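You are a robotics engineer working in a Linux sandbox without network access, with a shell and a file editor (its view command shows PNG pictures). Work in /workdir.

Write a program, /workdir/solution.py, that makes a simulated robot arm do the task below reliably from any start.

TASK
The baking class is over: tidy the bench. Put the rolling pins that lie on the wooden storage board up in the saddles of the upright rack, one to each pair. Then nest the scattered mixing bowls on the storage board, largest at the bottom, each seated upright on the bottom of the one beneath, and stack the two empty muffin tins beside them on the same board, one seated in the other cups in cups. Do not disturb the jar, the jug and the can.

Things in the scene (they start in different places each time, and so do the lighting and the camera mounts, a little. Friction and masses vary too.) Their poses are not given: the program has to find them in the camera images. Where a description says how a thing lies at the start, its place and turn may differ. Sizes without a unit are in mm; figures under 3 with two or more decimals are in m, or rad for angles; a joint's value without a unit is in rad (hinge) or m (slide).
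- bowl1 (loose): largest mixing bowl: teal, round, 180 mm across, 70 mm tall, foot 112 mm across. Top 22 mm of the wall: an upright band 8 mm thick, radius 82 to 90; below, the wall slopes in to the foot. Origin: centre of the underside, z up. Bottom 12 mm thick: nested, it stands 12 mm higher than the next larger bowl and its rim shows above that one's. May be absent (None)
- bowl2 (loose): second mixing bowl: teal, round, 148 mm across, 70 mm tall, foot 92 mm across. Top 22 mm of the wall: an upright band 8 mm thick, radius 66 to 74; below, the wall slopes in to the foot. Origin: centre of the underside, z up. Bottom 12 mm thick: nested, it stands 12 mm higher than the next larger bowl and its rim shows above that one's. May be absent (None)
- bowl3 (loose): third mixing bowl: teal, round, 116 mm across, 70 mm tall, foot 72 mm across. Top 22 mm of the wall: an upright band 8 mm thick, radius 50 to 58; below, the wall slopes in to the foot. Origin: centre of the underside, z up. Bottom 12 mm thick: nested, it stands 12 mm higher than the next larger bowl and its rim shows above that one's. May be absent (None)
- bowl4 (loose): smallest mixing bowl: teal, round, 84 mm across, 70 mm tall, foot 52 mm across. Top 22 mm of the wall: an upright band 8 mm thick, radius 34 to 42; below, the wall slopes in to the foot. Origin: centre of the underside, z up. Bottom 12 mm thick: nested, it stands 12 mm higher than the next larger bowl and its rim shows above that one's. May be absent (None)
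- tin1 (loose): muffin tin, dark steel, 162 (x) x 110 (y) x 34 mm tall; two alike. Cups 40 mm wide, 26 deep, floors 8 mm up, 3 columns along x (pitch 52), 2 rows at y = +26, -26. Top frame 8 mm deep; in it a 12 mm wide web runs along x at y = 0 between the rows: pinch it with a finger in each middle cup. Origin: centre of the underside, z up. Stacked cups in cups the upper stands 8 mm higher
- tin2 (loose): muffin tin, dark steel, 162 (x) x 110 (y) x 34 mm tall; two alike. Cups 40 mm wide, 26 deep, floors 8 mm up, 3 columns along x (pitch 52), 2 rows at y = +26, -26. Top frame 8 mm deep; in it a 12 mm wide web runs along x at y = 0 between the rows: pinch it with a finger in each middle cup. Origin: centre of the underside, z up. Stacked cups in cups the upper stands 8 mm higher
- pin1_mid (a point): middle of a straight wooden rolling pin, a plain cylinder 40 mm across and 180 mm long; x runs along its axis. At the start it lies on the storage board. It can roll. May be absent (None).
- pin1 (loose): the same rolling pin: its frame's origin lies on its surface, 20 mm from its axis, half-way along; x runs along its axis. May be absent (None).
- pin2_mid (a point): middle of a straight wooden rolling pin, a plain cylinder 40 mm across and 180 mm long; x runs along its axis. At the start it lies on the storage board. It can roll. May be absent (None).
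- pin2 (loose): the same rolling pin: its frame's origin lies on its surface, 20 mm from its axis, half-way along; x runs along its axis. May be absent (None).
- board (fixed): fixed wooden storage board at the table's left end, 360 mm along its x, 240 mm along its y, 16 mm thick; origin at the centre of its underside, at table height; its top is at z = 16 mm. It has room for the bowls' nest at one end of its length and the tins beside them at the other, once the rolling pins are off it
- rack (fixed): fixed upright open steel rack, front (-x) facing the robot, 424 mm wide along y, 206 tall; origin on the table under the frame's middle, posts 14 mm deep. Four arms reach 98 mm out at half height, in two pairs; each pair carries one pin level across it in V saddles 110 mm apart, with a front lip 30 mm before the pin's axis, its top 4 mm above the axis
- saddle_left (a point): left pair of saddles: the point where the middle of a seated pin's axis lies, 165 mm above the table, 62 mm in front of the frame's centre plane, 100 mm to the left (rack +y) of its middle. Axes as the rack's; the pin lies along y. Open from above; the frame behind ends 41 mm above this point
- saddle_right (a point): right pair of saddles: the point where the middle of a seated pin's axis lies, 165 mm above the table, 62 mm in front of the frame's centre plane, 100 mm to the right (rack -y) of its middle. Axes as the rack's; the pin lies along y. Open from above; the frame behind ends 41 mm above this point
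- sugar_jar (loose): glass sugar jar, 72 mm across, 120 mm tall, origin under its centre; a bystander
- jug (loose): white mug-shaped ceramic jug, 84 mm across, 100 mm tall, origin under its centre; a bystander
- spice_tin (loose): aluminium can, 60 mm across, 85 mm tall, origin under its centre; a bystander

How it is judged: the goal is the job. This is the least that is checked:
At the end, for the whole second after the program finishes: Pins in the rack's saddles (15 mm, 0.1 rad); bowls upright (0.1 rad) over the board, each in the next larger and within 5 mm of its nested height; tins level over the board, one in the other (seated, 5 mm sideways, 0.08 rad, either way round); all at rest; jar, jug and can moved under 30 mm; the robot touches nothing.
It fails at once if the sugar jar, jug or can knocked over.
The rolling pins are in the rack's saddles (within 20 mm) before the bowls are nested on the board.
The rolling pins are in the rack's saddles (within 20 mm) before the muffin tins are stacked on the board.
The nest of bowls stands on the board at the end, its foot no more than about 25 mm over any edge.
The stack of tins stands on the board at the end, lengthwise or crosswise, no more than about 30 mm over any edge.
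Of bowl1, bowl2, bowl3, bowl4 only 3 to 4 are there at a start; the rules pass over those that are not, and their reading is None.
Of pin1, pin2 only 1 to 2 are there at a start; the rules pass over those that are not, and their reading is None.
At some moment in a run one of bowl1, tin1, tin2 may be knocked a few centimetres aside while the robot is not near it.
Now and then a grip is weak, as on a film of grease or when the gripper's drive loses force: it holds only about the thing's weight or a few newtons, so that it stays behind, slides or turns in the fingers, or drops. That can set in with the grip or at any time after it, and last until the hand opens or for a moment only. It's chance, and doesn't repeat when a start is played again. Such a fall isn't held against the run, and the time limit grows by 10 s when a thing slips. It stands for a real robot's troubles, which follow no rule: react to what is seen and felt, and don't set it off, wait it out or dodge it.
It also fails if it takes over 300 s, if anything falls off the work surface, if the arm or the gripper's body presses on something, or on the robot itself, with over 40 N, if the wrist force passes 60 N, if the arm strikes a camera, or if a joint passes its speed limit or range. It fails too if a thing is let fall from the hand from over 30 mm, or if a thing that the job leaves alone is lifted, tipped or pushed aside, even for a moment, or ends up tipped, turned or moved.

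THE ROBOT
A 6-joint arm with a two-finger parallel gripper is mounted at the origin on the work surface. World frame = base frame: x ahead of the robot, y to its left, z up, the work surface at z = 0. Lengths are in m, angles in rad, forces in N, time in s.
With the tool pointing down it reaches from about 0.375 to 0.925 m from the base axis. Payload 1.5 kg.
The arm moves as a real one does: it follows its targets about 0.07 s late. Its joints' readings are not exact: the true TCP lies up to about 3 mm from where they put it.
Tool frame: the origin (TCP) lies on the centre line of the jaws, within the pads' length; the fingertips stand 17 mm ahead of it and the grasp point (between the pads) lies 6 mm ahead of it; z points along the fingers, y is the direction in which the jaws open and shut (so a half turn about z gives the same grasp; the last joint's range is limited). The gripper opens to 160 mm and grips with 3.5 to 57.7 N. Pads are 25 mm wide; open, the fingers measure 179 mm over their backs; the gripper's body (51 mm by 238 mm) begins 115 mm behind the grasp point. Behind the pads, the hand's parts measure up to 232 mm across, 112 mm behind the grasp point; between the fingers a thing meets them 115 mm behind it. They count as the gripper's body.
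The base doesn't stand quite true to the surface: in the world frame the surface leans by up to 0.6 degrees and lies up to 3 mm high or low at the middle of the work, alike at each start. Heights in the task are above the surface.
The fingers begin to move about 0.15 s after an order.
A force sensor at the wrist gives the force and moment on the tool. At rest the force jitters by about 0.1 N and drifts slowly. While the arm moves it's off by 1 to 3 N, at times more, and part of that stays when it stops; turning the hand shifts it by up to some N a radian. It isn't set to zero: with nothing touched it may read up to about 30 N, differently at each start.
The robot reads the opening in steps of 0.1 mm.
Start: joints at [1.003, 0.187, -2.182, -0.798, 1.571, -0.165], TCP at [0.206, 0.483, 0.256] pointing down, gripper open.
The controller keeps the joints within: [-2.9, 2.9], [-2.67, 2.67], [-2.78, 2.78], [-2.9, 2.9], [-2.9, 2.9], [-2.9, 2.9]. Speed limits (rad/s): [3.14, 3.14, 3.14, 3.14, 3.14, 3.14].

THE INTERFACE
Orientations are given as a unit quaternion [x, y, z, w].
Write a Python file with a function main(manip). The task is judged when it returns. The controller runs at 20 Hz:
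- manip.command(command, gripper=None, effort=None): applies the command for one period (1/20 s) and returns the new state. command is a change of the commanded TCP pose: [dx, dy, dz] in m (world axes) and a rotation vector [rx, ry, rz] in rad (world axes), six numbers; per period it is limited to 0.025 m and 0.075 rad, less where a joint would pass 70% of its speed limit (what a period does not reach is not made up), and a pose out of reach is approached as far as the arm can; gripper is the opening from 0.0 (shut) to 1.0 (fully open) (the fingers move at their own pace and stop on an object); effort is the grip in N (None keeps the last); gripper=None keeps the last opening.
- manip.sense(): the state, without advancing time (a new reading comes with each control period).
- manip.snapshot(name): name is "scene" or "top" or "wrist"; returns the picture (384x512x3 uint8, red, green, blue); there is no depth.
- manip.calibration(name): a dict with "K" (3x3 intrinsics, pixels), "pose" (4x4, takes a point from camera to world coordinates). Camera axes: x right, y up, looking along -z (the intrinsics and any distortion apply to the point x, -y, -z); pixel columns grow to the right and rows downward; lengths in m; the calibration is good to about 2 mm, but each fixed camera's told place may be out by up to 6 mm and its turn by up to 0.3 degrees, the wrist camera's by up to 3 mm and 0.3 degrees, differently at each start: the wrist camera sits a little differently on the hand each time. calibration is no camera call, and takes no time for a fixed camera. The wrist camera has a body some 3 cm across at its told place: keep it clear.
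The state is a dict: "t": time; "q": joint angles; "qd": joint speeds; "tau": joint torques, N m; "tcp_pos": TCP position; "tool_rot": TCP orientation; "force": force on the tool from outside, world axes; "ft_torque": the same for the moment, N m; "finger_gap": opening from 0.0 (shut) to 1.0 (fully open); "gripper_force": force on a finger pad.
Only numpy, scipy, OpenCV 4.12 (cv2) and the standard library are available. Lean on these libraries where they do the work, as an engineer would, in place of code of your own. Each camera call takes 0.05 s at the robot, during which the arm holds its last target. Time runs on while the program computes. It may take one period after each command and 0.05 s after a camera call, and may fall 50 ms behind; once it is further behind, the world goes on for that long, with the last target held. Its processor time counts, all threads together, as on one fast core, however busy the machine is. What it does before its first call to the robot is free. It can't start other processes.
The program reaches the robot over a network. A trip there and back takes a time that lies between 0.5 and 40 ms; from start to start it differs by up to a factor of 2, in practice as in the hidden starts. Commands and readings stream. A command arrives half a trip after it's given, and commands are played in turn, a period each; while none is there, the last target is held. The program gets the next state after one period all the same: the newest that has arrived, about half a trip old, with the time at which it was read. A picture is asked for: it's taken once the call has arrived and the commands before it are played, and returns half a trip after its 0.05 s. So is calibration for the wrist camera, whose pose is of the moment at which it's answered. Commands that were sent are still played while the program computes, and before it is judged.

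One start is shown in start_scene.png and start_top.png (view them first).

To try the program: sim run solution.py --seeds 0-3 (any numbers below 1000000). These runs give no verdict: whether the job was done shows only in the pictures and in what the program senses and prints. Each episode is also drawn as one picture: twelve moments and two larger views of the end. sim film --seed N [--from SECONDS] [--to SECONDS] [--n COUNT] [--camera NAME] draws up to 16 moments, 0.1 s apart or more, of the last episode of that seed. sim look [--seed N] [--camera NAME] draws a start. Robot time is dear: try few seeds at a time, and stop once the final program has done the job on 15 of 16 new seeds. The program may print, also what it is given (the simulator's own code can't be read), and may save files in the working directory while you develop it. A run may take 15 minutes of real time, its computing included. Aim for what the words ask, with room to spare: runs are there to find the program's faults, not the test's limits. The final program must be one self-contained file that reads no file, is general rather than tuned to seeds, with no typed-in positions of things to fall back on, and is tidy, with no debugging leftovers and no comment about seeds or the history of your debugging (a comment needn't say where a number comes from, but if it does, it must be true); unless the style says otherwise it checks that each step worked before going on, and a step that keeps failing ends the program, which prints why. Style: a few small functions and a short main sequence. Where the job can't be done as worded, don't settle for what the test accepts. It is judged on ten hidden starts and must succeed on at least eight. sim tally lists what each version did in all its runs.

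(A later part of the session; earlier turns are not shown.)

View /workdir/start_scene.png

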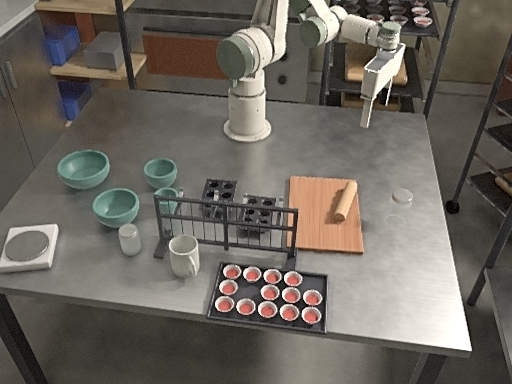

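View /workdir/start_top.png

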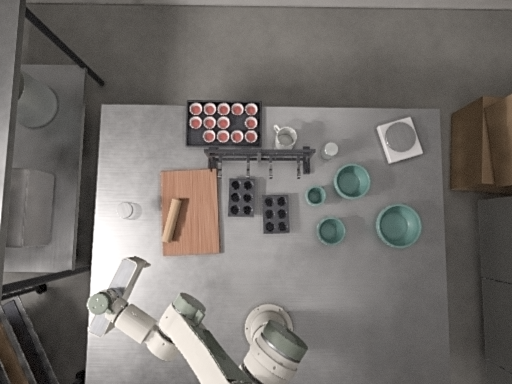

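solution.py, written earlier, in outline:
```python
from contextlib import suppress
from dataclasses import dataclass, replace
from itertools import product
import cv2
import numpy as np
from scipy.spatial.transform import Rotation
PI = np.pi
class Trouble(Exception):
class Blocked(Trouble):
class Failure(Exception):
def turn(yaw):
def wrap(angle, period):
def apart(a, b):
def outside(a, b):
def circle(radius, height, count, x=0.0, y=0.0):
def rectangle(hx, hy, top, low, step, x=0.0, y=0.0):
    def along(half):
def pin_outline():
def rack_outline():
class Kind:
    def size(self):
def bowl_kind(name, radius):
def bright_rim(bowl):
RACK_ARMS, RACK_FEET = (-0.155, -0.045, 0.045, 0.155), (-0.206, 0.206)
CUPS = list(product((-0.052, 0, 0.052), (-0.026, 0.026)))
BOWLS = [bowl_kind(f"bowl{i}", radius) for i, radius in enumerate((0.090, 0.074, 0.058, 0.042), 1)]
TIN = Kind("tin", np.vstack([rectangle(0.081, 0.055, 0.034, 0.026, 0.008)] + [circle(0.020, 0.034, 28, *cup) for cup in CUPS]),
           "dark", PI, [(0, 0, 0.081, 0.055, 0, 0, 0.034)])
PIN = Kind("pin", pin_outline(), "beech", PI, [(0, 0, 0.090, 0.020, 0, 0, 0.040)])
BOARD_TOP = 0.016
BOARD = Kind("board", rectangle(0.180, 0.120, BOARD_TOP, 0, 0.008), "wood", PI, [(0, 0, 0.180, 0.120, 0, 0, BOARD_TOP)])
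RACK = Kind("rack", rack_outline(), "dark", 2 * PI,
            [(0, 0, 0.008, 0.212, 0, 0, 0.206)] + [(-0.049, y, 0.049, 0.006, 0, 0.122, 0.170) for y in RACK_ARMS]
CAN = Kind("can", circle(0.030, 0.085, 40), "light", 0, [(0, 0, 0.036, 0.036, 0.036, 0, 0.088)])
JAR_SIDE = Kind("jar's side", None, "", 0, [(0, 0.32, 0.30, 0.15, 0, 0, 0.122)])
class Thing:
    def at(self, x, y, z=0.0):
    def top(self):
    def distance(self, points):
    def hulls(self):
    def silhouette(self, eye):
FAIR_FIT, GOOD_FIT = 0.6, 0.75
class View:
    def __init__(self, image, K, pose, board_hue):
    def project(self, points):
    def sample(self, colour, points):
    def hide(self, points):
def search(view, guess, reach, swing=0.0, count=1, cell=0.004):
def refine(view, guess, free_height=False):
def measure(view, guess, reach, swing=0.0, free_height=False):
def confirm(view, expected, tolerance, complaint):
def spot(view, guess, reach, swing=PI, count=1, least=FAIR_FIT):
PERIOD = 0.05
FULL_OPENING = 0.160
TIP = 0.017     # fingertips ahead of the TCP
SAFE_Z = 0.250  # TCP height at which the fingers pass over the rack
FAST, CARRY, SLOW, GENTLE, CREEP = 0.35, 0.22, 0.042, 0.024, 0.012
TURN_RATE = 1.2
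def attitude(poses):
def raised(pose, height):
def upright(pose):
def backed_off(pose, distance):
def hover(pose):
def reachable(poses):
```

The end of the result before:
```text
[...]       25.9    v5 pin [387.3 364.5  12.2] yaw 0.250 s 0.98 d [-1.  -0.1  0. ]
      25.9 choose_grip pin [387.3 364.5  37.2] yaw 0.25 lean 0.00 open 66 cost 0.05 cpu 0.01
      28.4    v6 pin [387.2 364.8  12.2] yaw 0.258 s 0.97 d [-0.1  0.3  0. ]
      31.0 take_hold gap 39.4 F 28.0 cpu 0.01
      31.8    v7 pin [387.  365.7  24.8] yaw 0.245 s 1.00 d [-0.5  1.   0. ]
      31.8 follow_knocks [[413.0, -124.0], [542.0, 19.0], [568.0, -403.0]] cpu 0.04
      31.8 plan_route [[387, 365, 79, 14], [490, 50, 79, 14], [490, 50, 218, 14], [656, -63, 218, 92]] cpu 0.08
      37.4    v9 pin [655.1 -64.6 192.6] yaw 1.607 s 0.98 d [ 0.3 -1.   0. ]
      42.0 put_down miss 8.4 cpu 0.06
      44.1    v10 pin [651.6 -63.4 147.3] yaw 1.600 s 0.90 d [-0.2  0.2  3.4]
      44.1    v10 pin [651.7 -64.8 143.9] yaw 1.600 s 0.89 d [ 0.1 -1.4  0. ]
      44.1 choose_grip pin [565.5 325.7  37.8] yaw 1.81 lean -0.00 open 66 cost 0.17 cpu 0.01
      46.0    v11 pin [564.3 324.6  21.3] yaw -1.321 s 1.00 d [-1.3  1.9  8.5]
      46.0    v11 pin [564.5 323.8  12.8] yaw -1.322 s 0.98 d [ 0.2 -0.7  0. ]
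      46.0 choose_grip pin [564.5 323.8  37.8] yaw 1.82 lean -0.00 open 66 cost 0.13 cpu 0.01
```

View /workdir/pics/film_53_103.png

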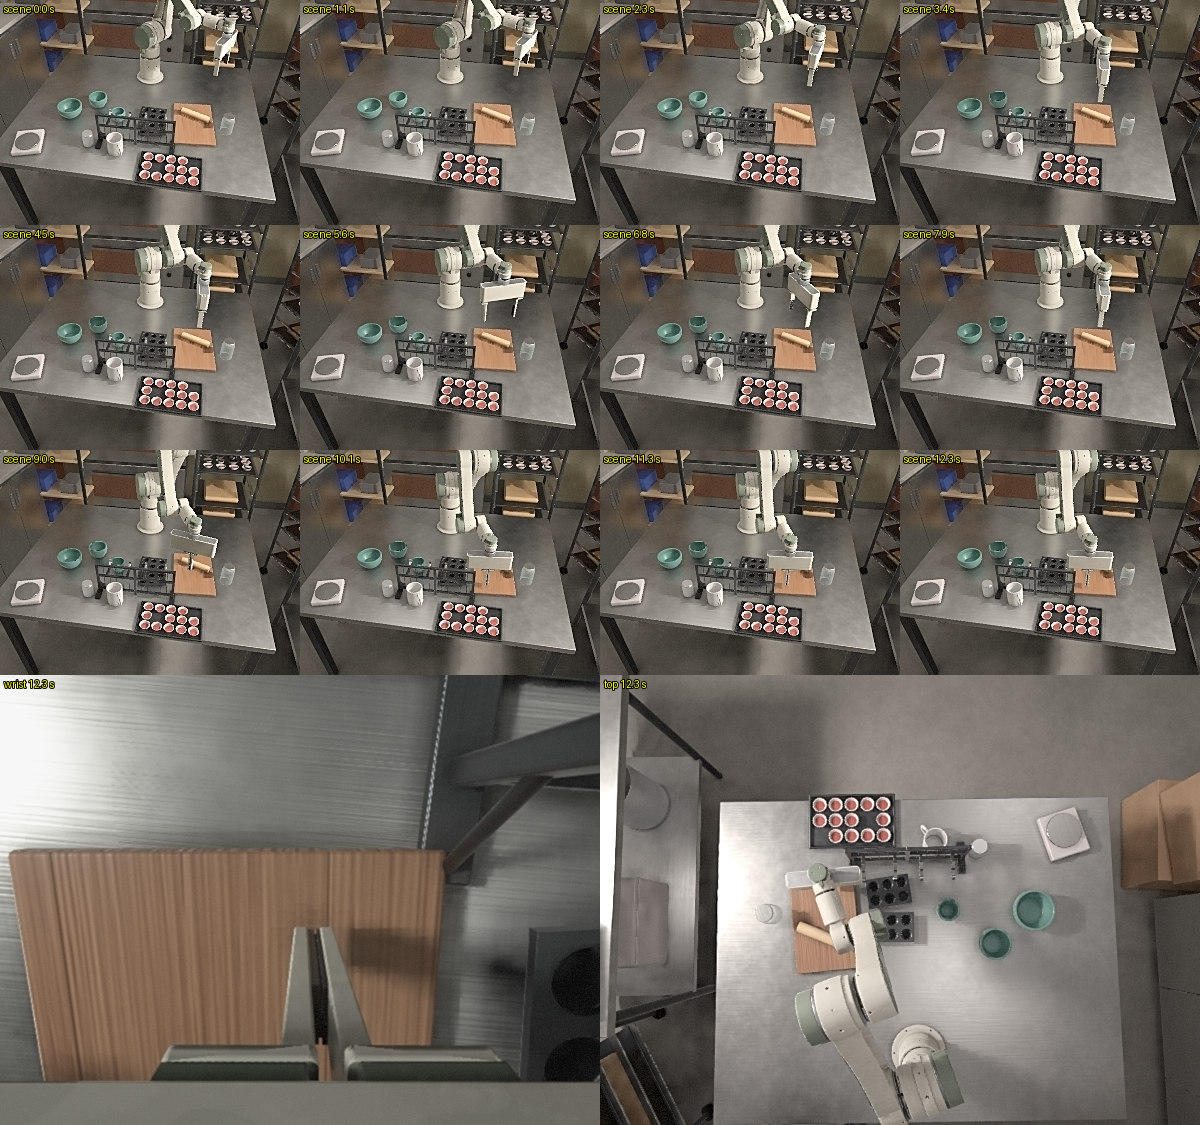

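```bash
cd /workdir && cat vw.py | head -30; cat > t8.py <<'E'
from solution import *
import pickle
np.set_printoptions(precision=3,suppress=True,linewidth=200)
v=pickle.load(open('d/run103.pkl','rb'))['views'][0]
view=View(v['im'],v['K'],v['pose'],.4)
c=search(view,Thing(RACK, WORK_MIDDLE + (0.2, 0, 0)), (0.15, 0.25), 0.2,count=6)
out=[]
for t in c:
    r=refine(view,t);print(t.pos,t.yaw,r.pos,r.yaw,r.score)
for t in [refine(view,c[0]),refine(view,Thing(RACK,np.array([.698,.045,0]),.018))]:
    print(t.pos,t.score)
    im=cv2.resize(v['im'],None,fx=6,fy=6,interpolation=cv2.INTER_CUBIC)
    for p in view.project(t.silhouette(view.eye)[0]): cv2.circle(im,tuple(((p+.5)*6).astype(int)),2,(255,0,0),-1)
    out.append(im[120*6:210*6,180*6:360*6])
cv2.imwrite('m.png',np.vstack(out)[...,::-1])
E
python3 t8.py; grep -ho "'rack[^']*'" d/log*.txt; grep -h "v4 rack" d/log*.txt
```

View /workdir/m.png

```text
import sys,pickle
from solution import *
from show import sheet
KINDS={k.name:k for k in BOWLS+[TIN,PIN,BOARD,RACK,CAN]}
def load(s): return pickle.load(open(f'd/run{s}.pkl','rb'))
def mk(d):
    v=View(d['im'],d['K'],d['pose'],d['hue']);v.valid=d['valid'].astype(np.float32);return v
def pic(d,i,f=1.3):
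    v=mk(d);im=d['im'].copy();im[d['valid']==0]=im[d['valid']==0]//2+np.array([0,0,60],np.uint8)
    im=cv2.resize(im,None,fx=f,fy=f,interpolation=cv2.INTER_CUBIC)
    for n,p,y,s in d['fits'][-8:]:
        if n in KINDS:
          for u in v.project(Thing(KINDS[n],p,y).silhouette(v.eye)[0]): cv2.circle(im,tuple(np.rint((u+.5)*f-.5).astype(int).tolist()),1,(255,255,0) if s>.6 else (255,0,0),-1)
    cv2.putText(im,'v%d t%.1f'%(i,d['t']),(5,20),0,.6,(255,0,255),2);return im
if __name__=='__main__':
    L=load(sys.argv[1]);ids=[int(x) for x in sys.argv[2].split(',')]
    sheet([pic(L['views'][i],i) for i in ids],min(3,len(ids)))
[0.7   0.016 0.   ] 0.028161061128775377 [0.698 0.016 0.   ] 0.018191634956959805 0.5173501577287066
[0.704 0.076 0.   ] 0.08448318338632613 [0.704 0.079 0.   ] 0.07771508398563477 0.48264984227129337
[0.704 0.044 0.   ] 0.056322122257550754 [0.706 0.045 0.   ] 0.06900132566624832 0.5993690851735016
[ 0.708 -0.092  0.   ] -0.028161061128775377 [ 0.715 -0.094  0.   ] 0.01320744194991892 0.4416403785488959
[ 0.712 -0.028  0.   ] 0.08448318338632613 [ 0.711 -0.026  0.   ] 0.073838210829977 0.4227129337539432
[0.732 0.04  0.   ] 0.0 [0.735 0.043 0.   ] 0.01833930630911901 0.5678233438485805
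[0.698 0.016 0.   ] 0.5173501577287066
[0.698 0.042 0.   ] 0.6435331230283912
'rack [702.6  34.6   0. ] yaw 0.019 s 0.81'
'rack [622.5  31.8   0. ] yaw -0.013 s 0.79'
'rack [716.8  45.    0. ] yaw 0.009 s 0.82'
'rack [698.2  15.5   0. ] yaw 0.018 s 0.52'
'rack [695.   47.7   0. ] yaw -0.037 s 0.68'
'rack [706.3  47.9   0. ] yaw 0.030 s 0.70'
'rack [693.4  34.5   0. ] yaw 0.034 s 0.78'
'rack [712.   35.7   0. ] yaw 0.023 s 0.80'
      25.4    v4 rack [707.8  41.4  -0.8] yaw 0.006 s 0.53 d [ 2.5 -0.9  0. ]
      26.0    v4 rack [709.3  45.2  -0.9] yaw 0.026 s 0.71 d [-0.7  1.5  0. ]
      28.0    v4 rack [625.   33.2  -0.8] yaw 0.001 s 0.66 d [-1.1  0.6  0. ]
      25.7    v4 rack [713.9  41.9  -0.8] yaw 0.020 s 0.70 d [1.  3.1 0. ]
      23.7    v4 rack [705.8  51.1  -1. ] yaw -0.029 s 0.64 d [0.3 2.9 0. ]
      25.2    v4 rack [717.2  46.1  -1. ] yaw 0.020 s 0.62 d [-0.4 -1.9  0. ]
      24.9    v4 rack [710.6  53.   -1. ] yaw 0.047 s 0.62 d [-1.2  2.2  0. ]
      24.6    v4 rack [703.   36.3  -1. ] yaw 0.041 s 0.64 d [0.1 0.9 0. ]
      24.0    v4 rack [713.7  38.2  -1.1] yaw 0.031 s 0.69 d [-1.5  1.7  0. ]
```

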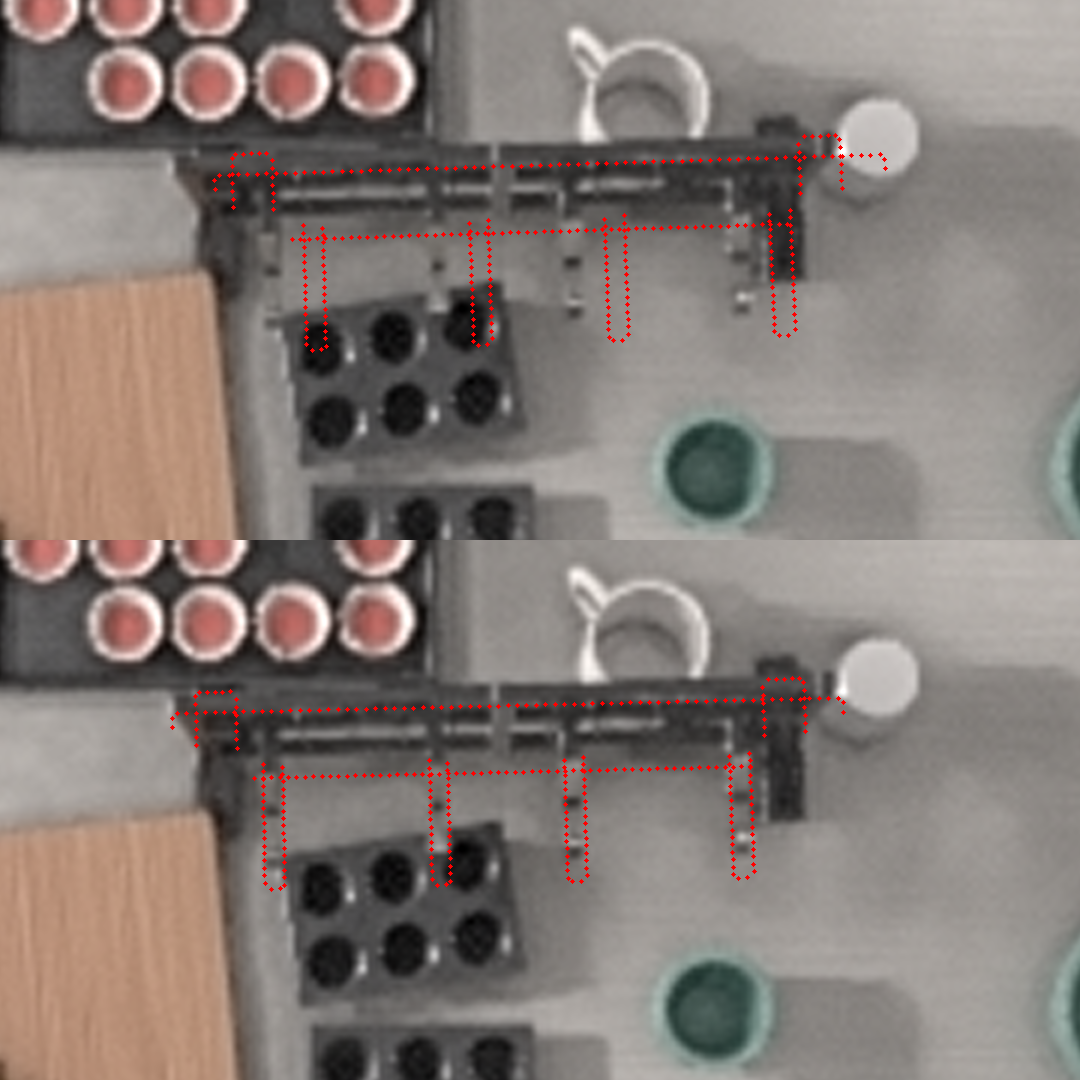

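```bash
cd /workdir && cat show.py; python3 - <<'E'
from vw import *
sheet([pic(load(s)['views'][4],s) for s in (100,101,102,7,11,22,25,1,2)],3)
d=pickle.load(open('d/start0.pkl','rb'));print(d.keys(), d['top'][1]['pose'], d['top'][1]['K'],d['scene'][1]['pose'])
E
```

View /workdir/m.png

```text
import pickle,sys,cv2,numpy as np
def sheet(ims,cols,f=1.0,out='m.png'):
    ims=[cv2.resize(np.ascontiguousarray(i[...,::-1]),None,fx=f,fy=f,interpolation=cv2.INTER_CUBIC) for i in ims]
    while len(ims)%cols: ims.append(ims[0]*0)
    cv2.imwrite(out,np.vstack([np.hstack(ims[k:k+cols]) for k in range(0,len(ims),cols)]))
dict_keys(['top', 'scene', 'wrist', 's']) [[-0.00734762  0.99444553 -0.10499571  0.42758574]
 [-0.99993896 -0.00644027  0.00897815  0.07577827]
 [ 0.00825208  0.10505527  0.99443215  1.539707  ]
 [ 0.          0.          0.          1.        ]] [[358.53681764   0.         256.36946476]
 [  0.         358.53681764 189.31250946]
 [  0.           0.           1.        ]] [[-1.58166008e-01 -6.41278185e-01  7.50830077e-01  1.77504672e+00]
 [ 9.87412519e-01 -1.02583869e-01  1.20387157e-01  2.75327854e-01]
 [-1.78603336e-04  7.60420173e-01  6.49431389e-01  1.16145723e+00]
 [ 0.00000000e+00  0.00000000e+00  0.00000000e+00  1.00000000e+00]]
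```

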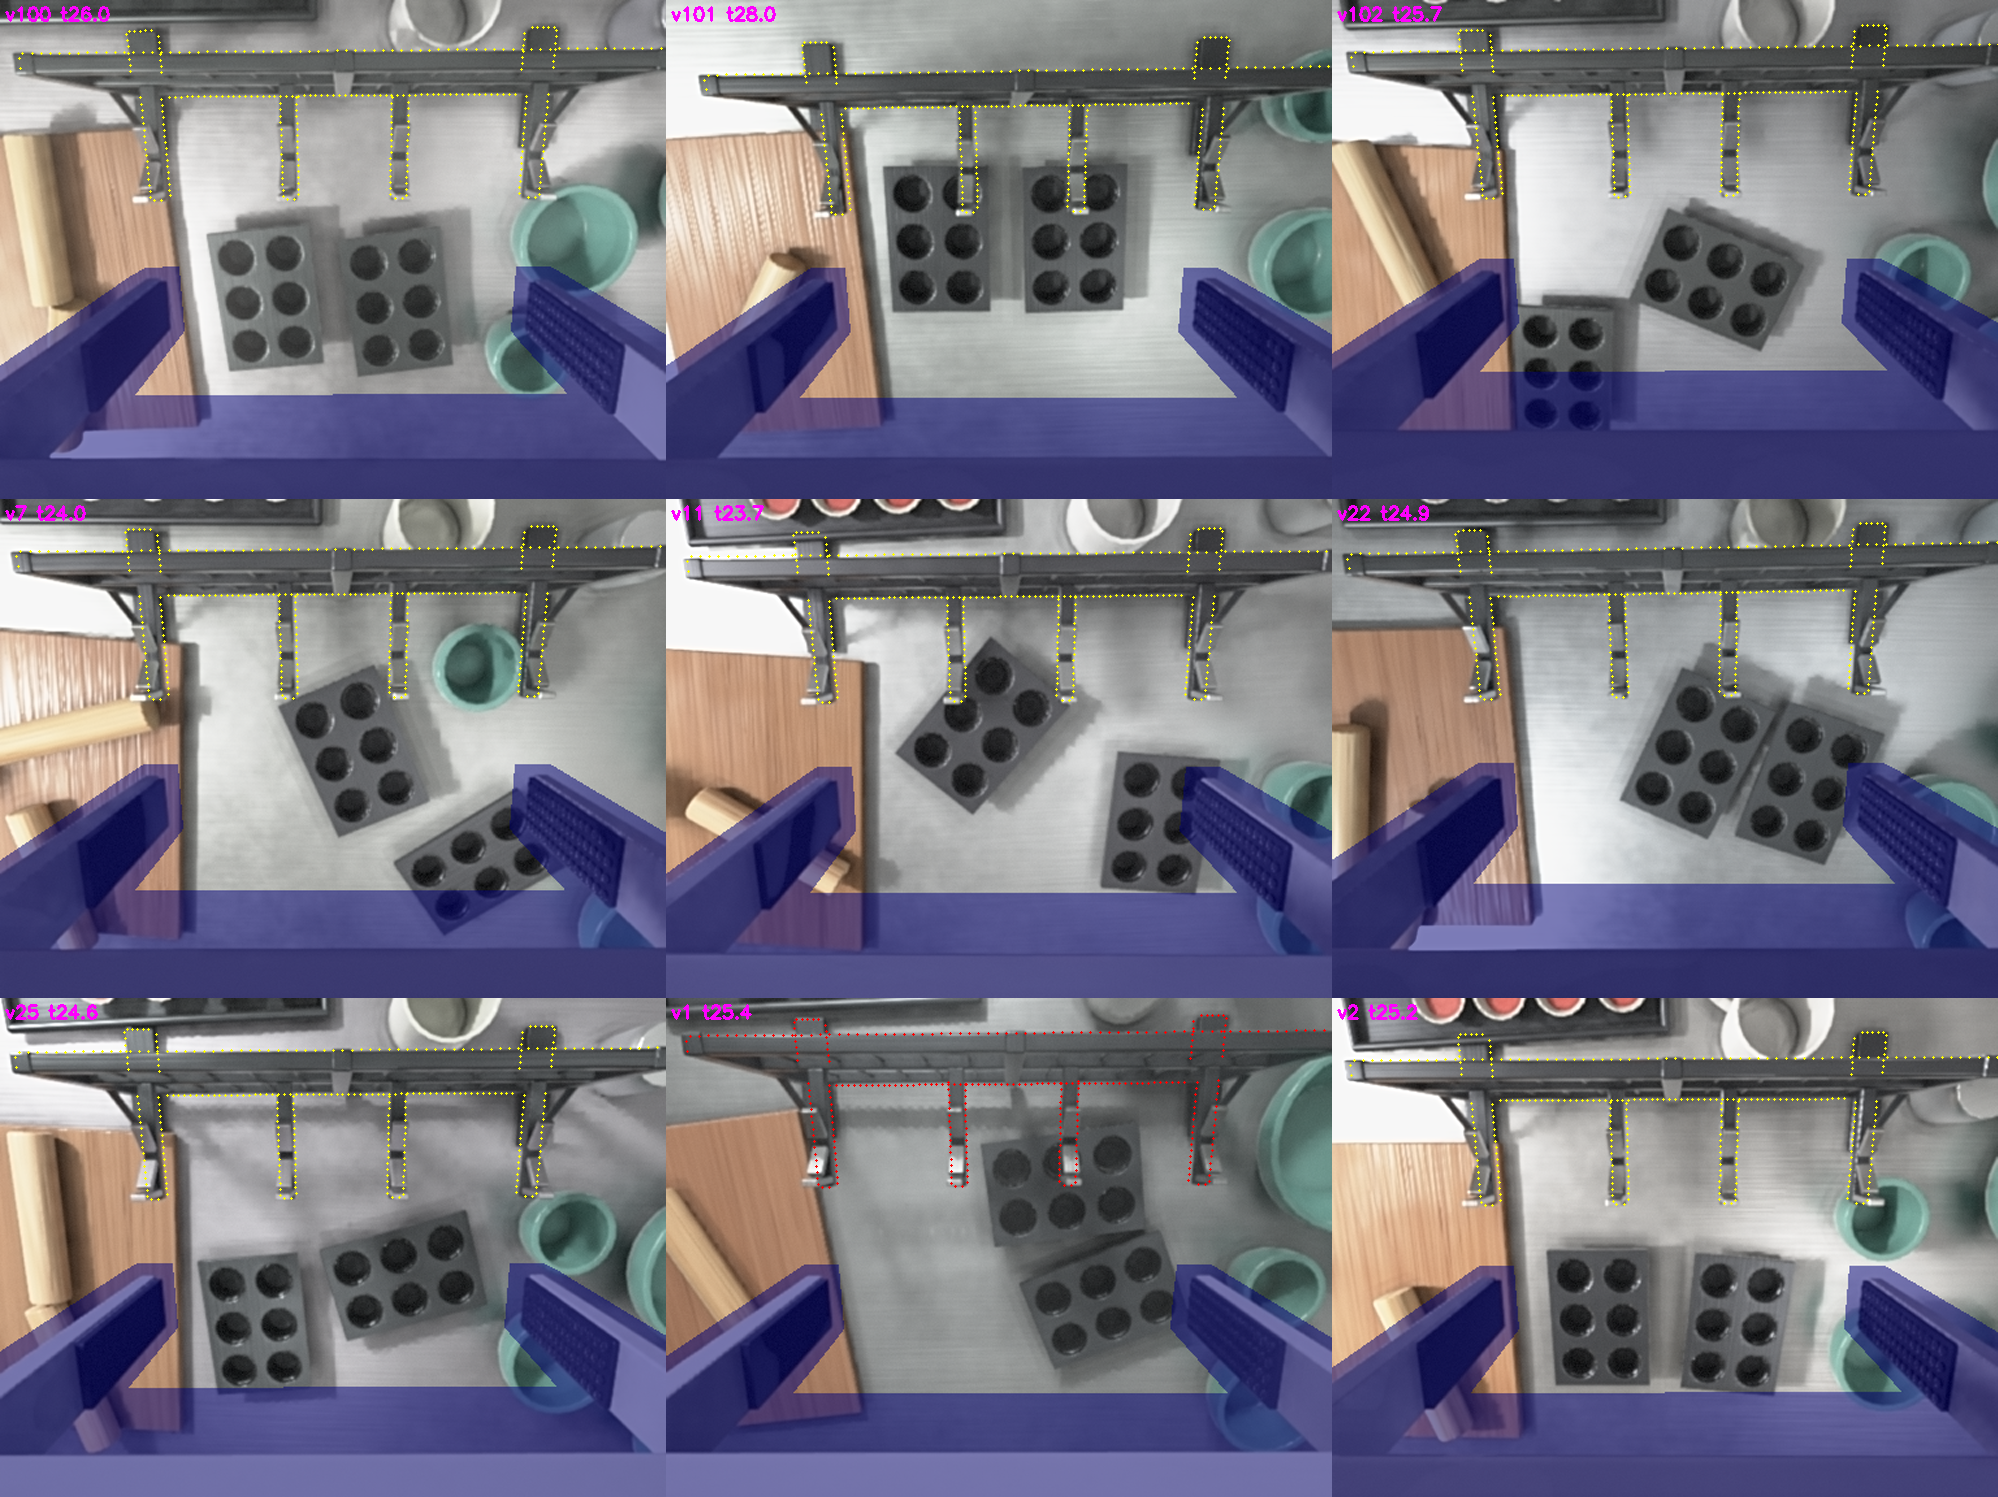

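```bash
cd /workdir && cat > pr2.py <<'E'

import pickle, time as _t
def main(m):
    robot = Robot(m); d = {}
    d['top'] = (m.snapshot('top'), m.calibration('top'))
    d['scene'] = (m.snapshot('scene'), m.calibration('scene'))
    rack = spot(robot.top_view(), Thing(RACK, WORK_MIDDLE + (0.2, 0, 0)), (0.15, 0.25), 0.2, least=0)[0]
    robot.travel(np.r_[rack.at(-0.12, 0)[:2], 0.34, rack.yaw, 0]); robot.settle(0.0015)
    im = m.snapshot('wrist'); v = robot.wrist_view()
    d['rackview'] = dict(im=im, K=robot.lens, pose=robot.frame() @ robot.mount, hue=.4, valid=v.valid.astype(np.uint8), fits=[], t=0)
    f = 'd/r_%d.pkl' % (_t.time() * 1e6 % 1e12); pickle.dump(d, open(f, 'wb')); print('LOG', f)
E
cat solution.py pr2.py > probe2.py; time sim run probe2.py --seeds 1000-1039,103 > p2.txt 2>&1; python3 - <<'P'
import re,os
for l in open('/workdir/p2.txt'):
    m=re.match(r'seed (\d+):',l)
    if m: seed=m[1]
    m=re.search(r'LOG (\S+)',l)
    if m and os.path.exists(m[1]): os.rename(m[1],f'd/start{seed}.pkl')
P
head -8 p2.txt; ls d/start1???.pkl | wc -l
```

```text
seed 1000: ran (5.28 s, 0.19 s of it while the program computed)
  peaks (forces smoothed over 0.04 s; joint_speed as a share of its limit): {'wrist_N': 2.17, 'joint_speed': 0.23}
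  printed:
    LOG d/r_228275296948.pkl
seed 1001: ran (5.33 s, 0.2 s of it while the program computed)
  peaks (forces smoothed over 0.04 s; joint_speed as a share of its limit): {'wrist_N': 2.18, 'joint_speed': 0.24}
  printed:
    LOG d/r_228276128775.pkl
40

real	2m25.170s
user	0m0.032s
sys	0m0.008s
```

```bash
cd /workdir && cat > t9.py <<'E'
from vw import *
import time
np.set_printoptions(precision=3,suppress=True,linewidth=200)
SEEDS=[103]+list(range(1000,1040))
def top(d): im,c=d['top']; return View(im,c['K'],c['pose'],.4)
if __name__=='__main__':
  ims=[];T={}
  for s in SEEDS:
    d=pickle.load(open(f'd/start{s}.pkl','rb'));tv=top(d);wv=mk(d['rackview'])
    r0=spot(tv, Thing(RACK, WORK_MIDDLE + (0.2, 0, 0)), (0.15, 0.25), 0.2, least=0)[0]
    t0=time.process_time()
    c=[refine(wv,t) for t in search(wv,r0,(.06,.13),.12,count=5,cell=.003)]
    k=np.argmax([t.score for t in c]);w=c[k];T[s]=(w.pos,w.yaw)
    print(s,'top',r0.pos[:2],'%.3f %.2f'%(r0.yaw,r0.score),'d',(w.pos-r0.pos)[:2]*1000,'%.3f'%(w.yaw-r0.yaw),np.array([t.score for t in c]).round(2),k,'%.2f'%(time.process_time()-t0))
    d['rackview']['fits']=[('rack',w.pos,w.yaw,1)];ims.append(pic(d['rackview'],s,.8)[:190])
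  sheet(ims,5);pickle.dump(T,open('racks.pkl','wb'))
E
python3 t9.py
```

View /workdir/m.png

```text
103 top [0.698 0.016] 0.018 0.52 d [ 5.121 16.361] 0.009 [0.63 0.45 0.43 0.38 0.34] 0 0.41
1000 top [0.717 0.051] -0.010 0.75 d [ 1.042 -1.404] 0.011 [0.64 0.32 0.23 0.31 0.37] 0 0.42
1001 top [0.7   0.029] -0.044 0.77 d [1.605 4.379] 0.016 [0.75 0.47 0.53 0.42 0.38] 0 0.39
1002 top [0.709 0.036] -0.030 0.71 d [-2.196  6.877] 0.000 [0.68 0.3  0.39 0.28 0.37] 0 0.41
1003 top [0.714 0.047] 0.011 0.80 d [-1.093  0.227] 0.013 [0.72 0.41 0.42 0.4  0.43] 0 0.39
1004 top [0.706 0.026] 0.023 0.70 d [ 2.439 12.103] 0.012 [0.67 0.46 0.38 0.38 0.4 ] 0 0.39
1005 top [0.695 0.031] -0.050 0.80 d [11.85   6.053] 0.010 [0.6  0.34 0.32 0.33 0.38] 0 0.42
1006 top [0.703 0.039] 0.028 0.81 d [3.44  1.671] 0.001 [0.64 0.42 0.36 0.27 0.28] 0 0.41
1007 top [0.706 0.044] -0.025 0.76 d [7.45  7.057] 0.003 [0.56 0.31 0.32 0.32 0.37] 0 0.39
1008 top [0.724 0.047] -0.053 0.69 d [-5.597  2.686] 0.014 [0.74 0.41 0.47 0.37 0.39] 0 0.43
1009 top [0.735 0.039] 0.004 0.67 d [-22.242   6.571] 0.007 [0.73 0.48 0.4  0.45 0.22] 0 0.43
1010 top [0.701 0.033] 0.024 0.71 d [7.164 1.67 ] 0.016 [0.55 0.36 0.41 0.42 0.4 ] 0 0.41
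1011 top [0.71 0.04] 0.046 0.79 d [-5.389 -0.849] 0.013 [0.7  0.32 0.35 0.42 0.39] 0 0.41
1012 top [0.717 0.043] -0.042 0.77 d [-7.651  5.264] 0.016 [0.73 0.41 0.35 0.39 0.4 ] 0 0.43
1013 top [0.707 0.035] 0.005 0.74 d [6.29 2.48] 0.012 [0.64 0.32 0.37 0.41 0.35] 0 0.43
1014 top [0.708 0.036] 0.018 0.74 d [0.941 0.829] 0.007 [0.72 0.4  0.46 0.43 0.44] 0 0.43
1015 top [0.695 0.04 ] 0.015 0.84 d [ 7.848 -7.904] 0.012 [0.67 0.43 0.39 0.33 0.34] 0 0.43
1016 top [0.694 0.037] -0.024 0.79 d [ 8.691 -2.588] 0.009 [0.72 0.47 0.4  0.25 0.42] 0 0.41
1017 top [0.704 0.035] 0.000 0.74 d [2.447 4.5  ] 0.011 [0.58 0.3  0.31 0.37 0.32] 0 0.42
1018 top [0.712 0.038] 0.012 0.74 d [-1.256  4.228] 0.010 [0.69 0.3  0.38 0.4  0.25] 0 0.44
1019 top [0.69 0.07] 0.023 0.78 d [10.93   0.442] 0.010 [0.69 0.4  0.34 0.36 0.44] 0 0.43
1020 top [0.708 0.042] -0.040 0.81 d [-2.706  1.214] 0.009 [0.75 0.43 0.49 0.37 0.42] 0 0.46
1021 top [0.703 0.046] 0.015 0.79 d [3.951 8.4  ] 0.005 [0.62 0.34 0.43 0.36 0.32] 0 0.41
1022 top [0.713 0.044] -0.007 0.79 d [-1.563  6.787] 0.009 [0.68 0.4  0.32 0.34 0.32] 0 0.39
1023 top [0.71  0.031] -0.023 0.81 d [7.078 3.81 ] 0.008 [0.69 0.39 0.36 0.39 0.48] 0 0.43
1024 top [0.707 0.034] 0.033 0.82 d [ 3.557 -1.814] 0.010 [0.72 0.49 0.41 0.39 0.37] 0 0.41
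1025 top [0.712 0.043] -0.049 0.69 d [-5.945  1.331] 0.014 [0.69 0.4  0.37 0.35 0.34] 0 0.40
1026 top [0.713 0.038] -0.033 0.81 d [-1.487  2.622] 0.009 [0.72 0.4  0.42 0.45 0.41] 0 0.42
1027 top [0.705 0.052] -0.008 0.71 d [ 5.266 -1.032] 0.019 [0.49 0.36 0.35 0.36 0.41] 0 0.41
1028 top [0.713 0.049] 0.002 0.72 d [-0.039  4.983] 0.016 [0.71 0.38 0.41 0.38 0.43] 0 0.43
1029 top [0.714 0.029] 0.038 0.72 d [0.11  9.459] 0.009 [0.72 0.45 0.41 0.37 0.3 ] 0 0.37
1030 top [0.712 0.042] -0.048 0.66 d [0.887 4.892] 0.050 [0.51 0.41 0.37 0.36 0.43] 0 0.29
1031 top [0.701 0.045] -0.017 0.81 d [4.455 0.662] 0.004 [0.61 0.34 0.32 0.35 0.35] 0 0.29
1032 top [0.654 0.114] 0.047 0.84 d [-5.534 -2.031] 0.013 [0.77 0.42 0.38 0.34 0.39] 0 0.31
1033 top [0.692 0.064] -0.017 0.58 d [ 7.292 76.05 ] -0.018 [0.44 0.35 0.46 0.33 0.34] 2 0.29
1034 top [0.713 0.046] 0.036 0.67 d [-6.147  4.742] 0.009 [0.73 0.35 0.4  0.42 0.45] 0 0.29
1035 top [0.71  0.034] -0.019 0.79 d [-1.746  6.323] 0.008 [0.7  0.33 0.4  0.37 0.41] 0 0.29
1036 top [0.687 0.04 ] 0.031 0.74 d [ 6.092 -1.644] 0.010 [0.68 0.43 0.4  0.39 0.41] 0 0.29
1037 top [0.701 0.039] 0.031 0.75 d [ 5.494 10.184] 0.052 [0.5  0.37 0.4  0.41 0.34] 0 0.29
1038 top [0.703 0.039] 0.041 0.76 d [-0.326  6.428] 0.014 [0.7  0.44 0.47 0.4  0.42] 0 0.28
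1039 top [0.702 0.053] 0.028 0.78 d [ 1.287 -4.788] 0.004 [0.71 0.43 0.41 0.38 0.34] 0 0.28
```

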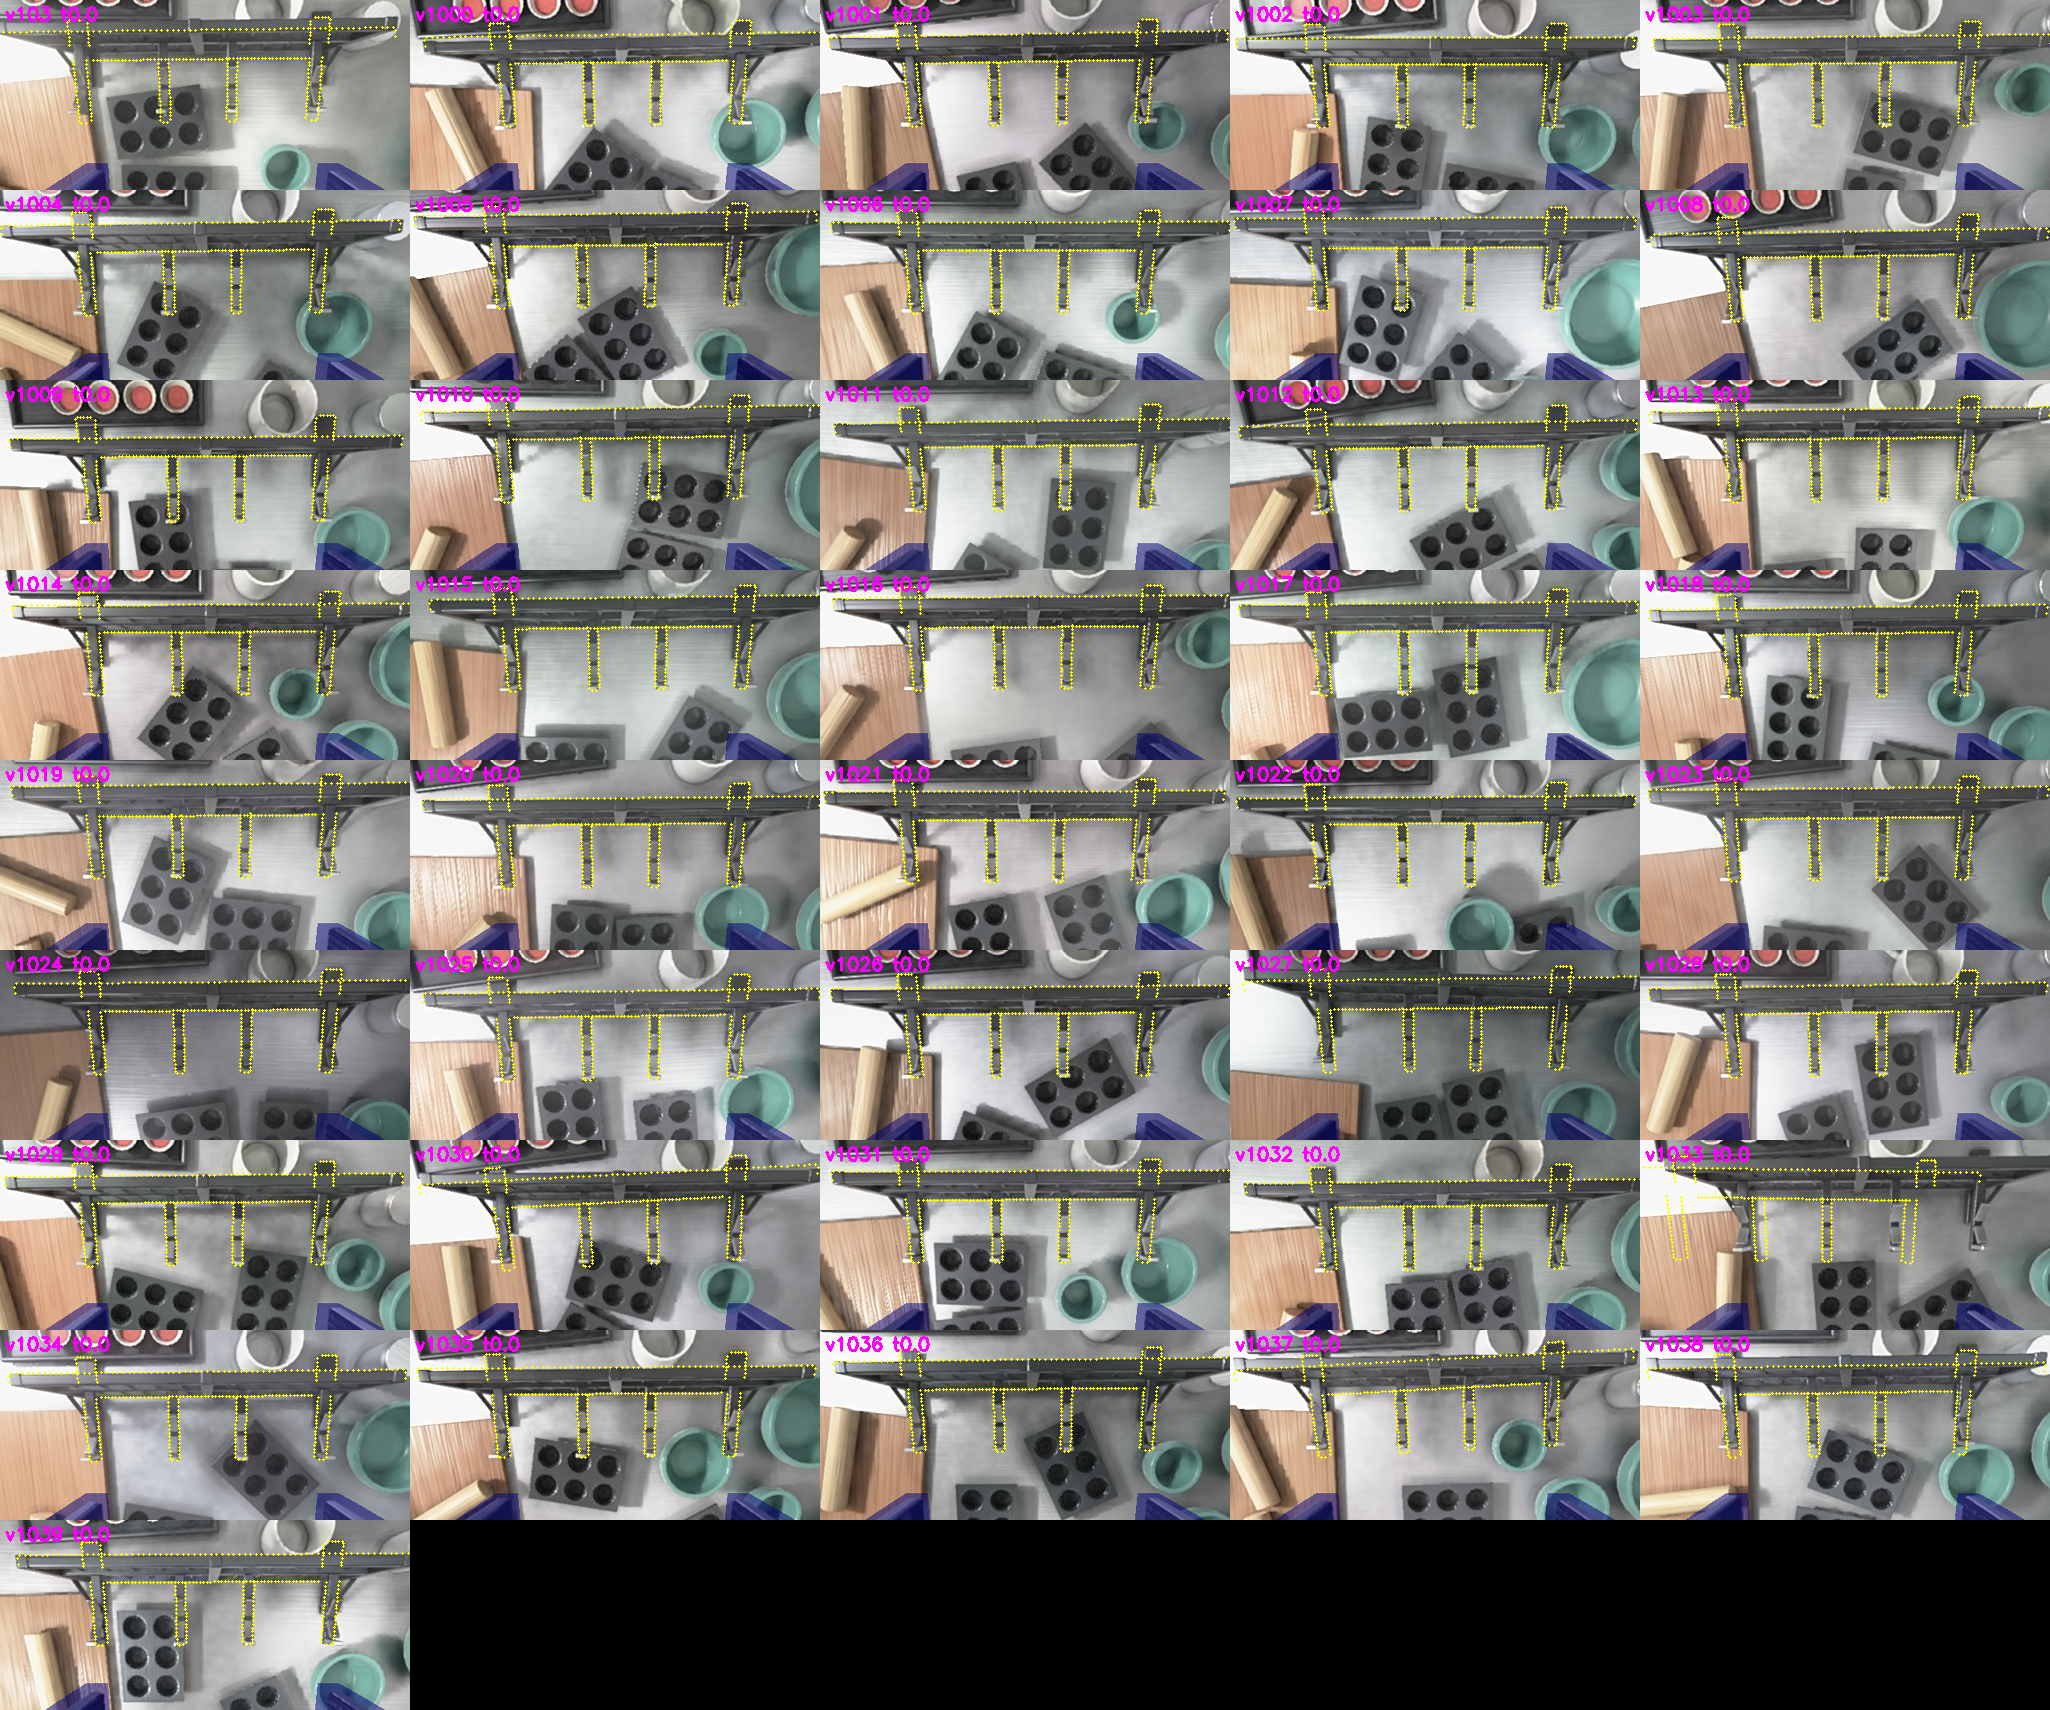

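```bash
cd /workdir && python3 - <<'E'
from t9 import *
T=pickle.load(open('racks.pkl','rb'));ims=[]
for s in (103,1030,1033,1037,1038,1027,1032,1010):
    d=pickle.load(open(f'd/start{s}.pkl','rb'));d['rackview']['fits']=[('rack',*T[s],1)];ims.append(pic(d['rackview'],s,2)[:380])
sheet(ims,2)
E
```

View /workdir/m.png

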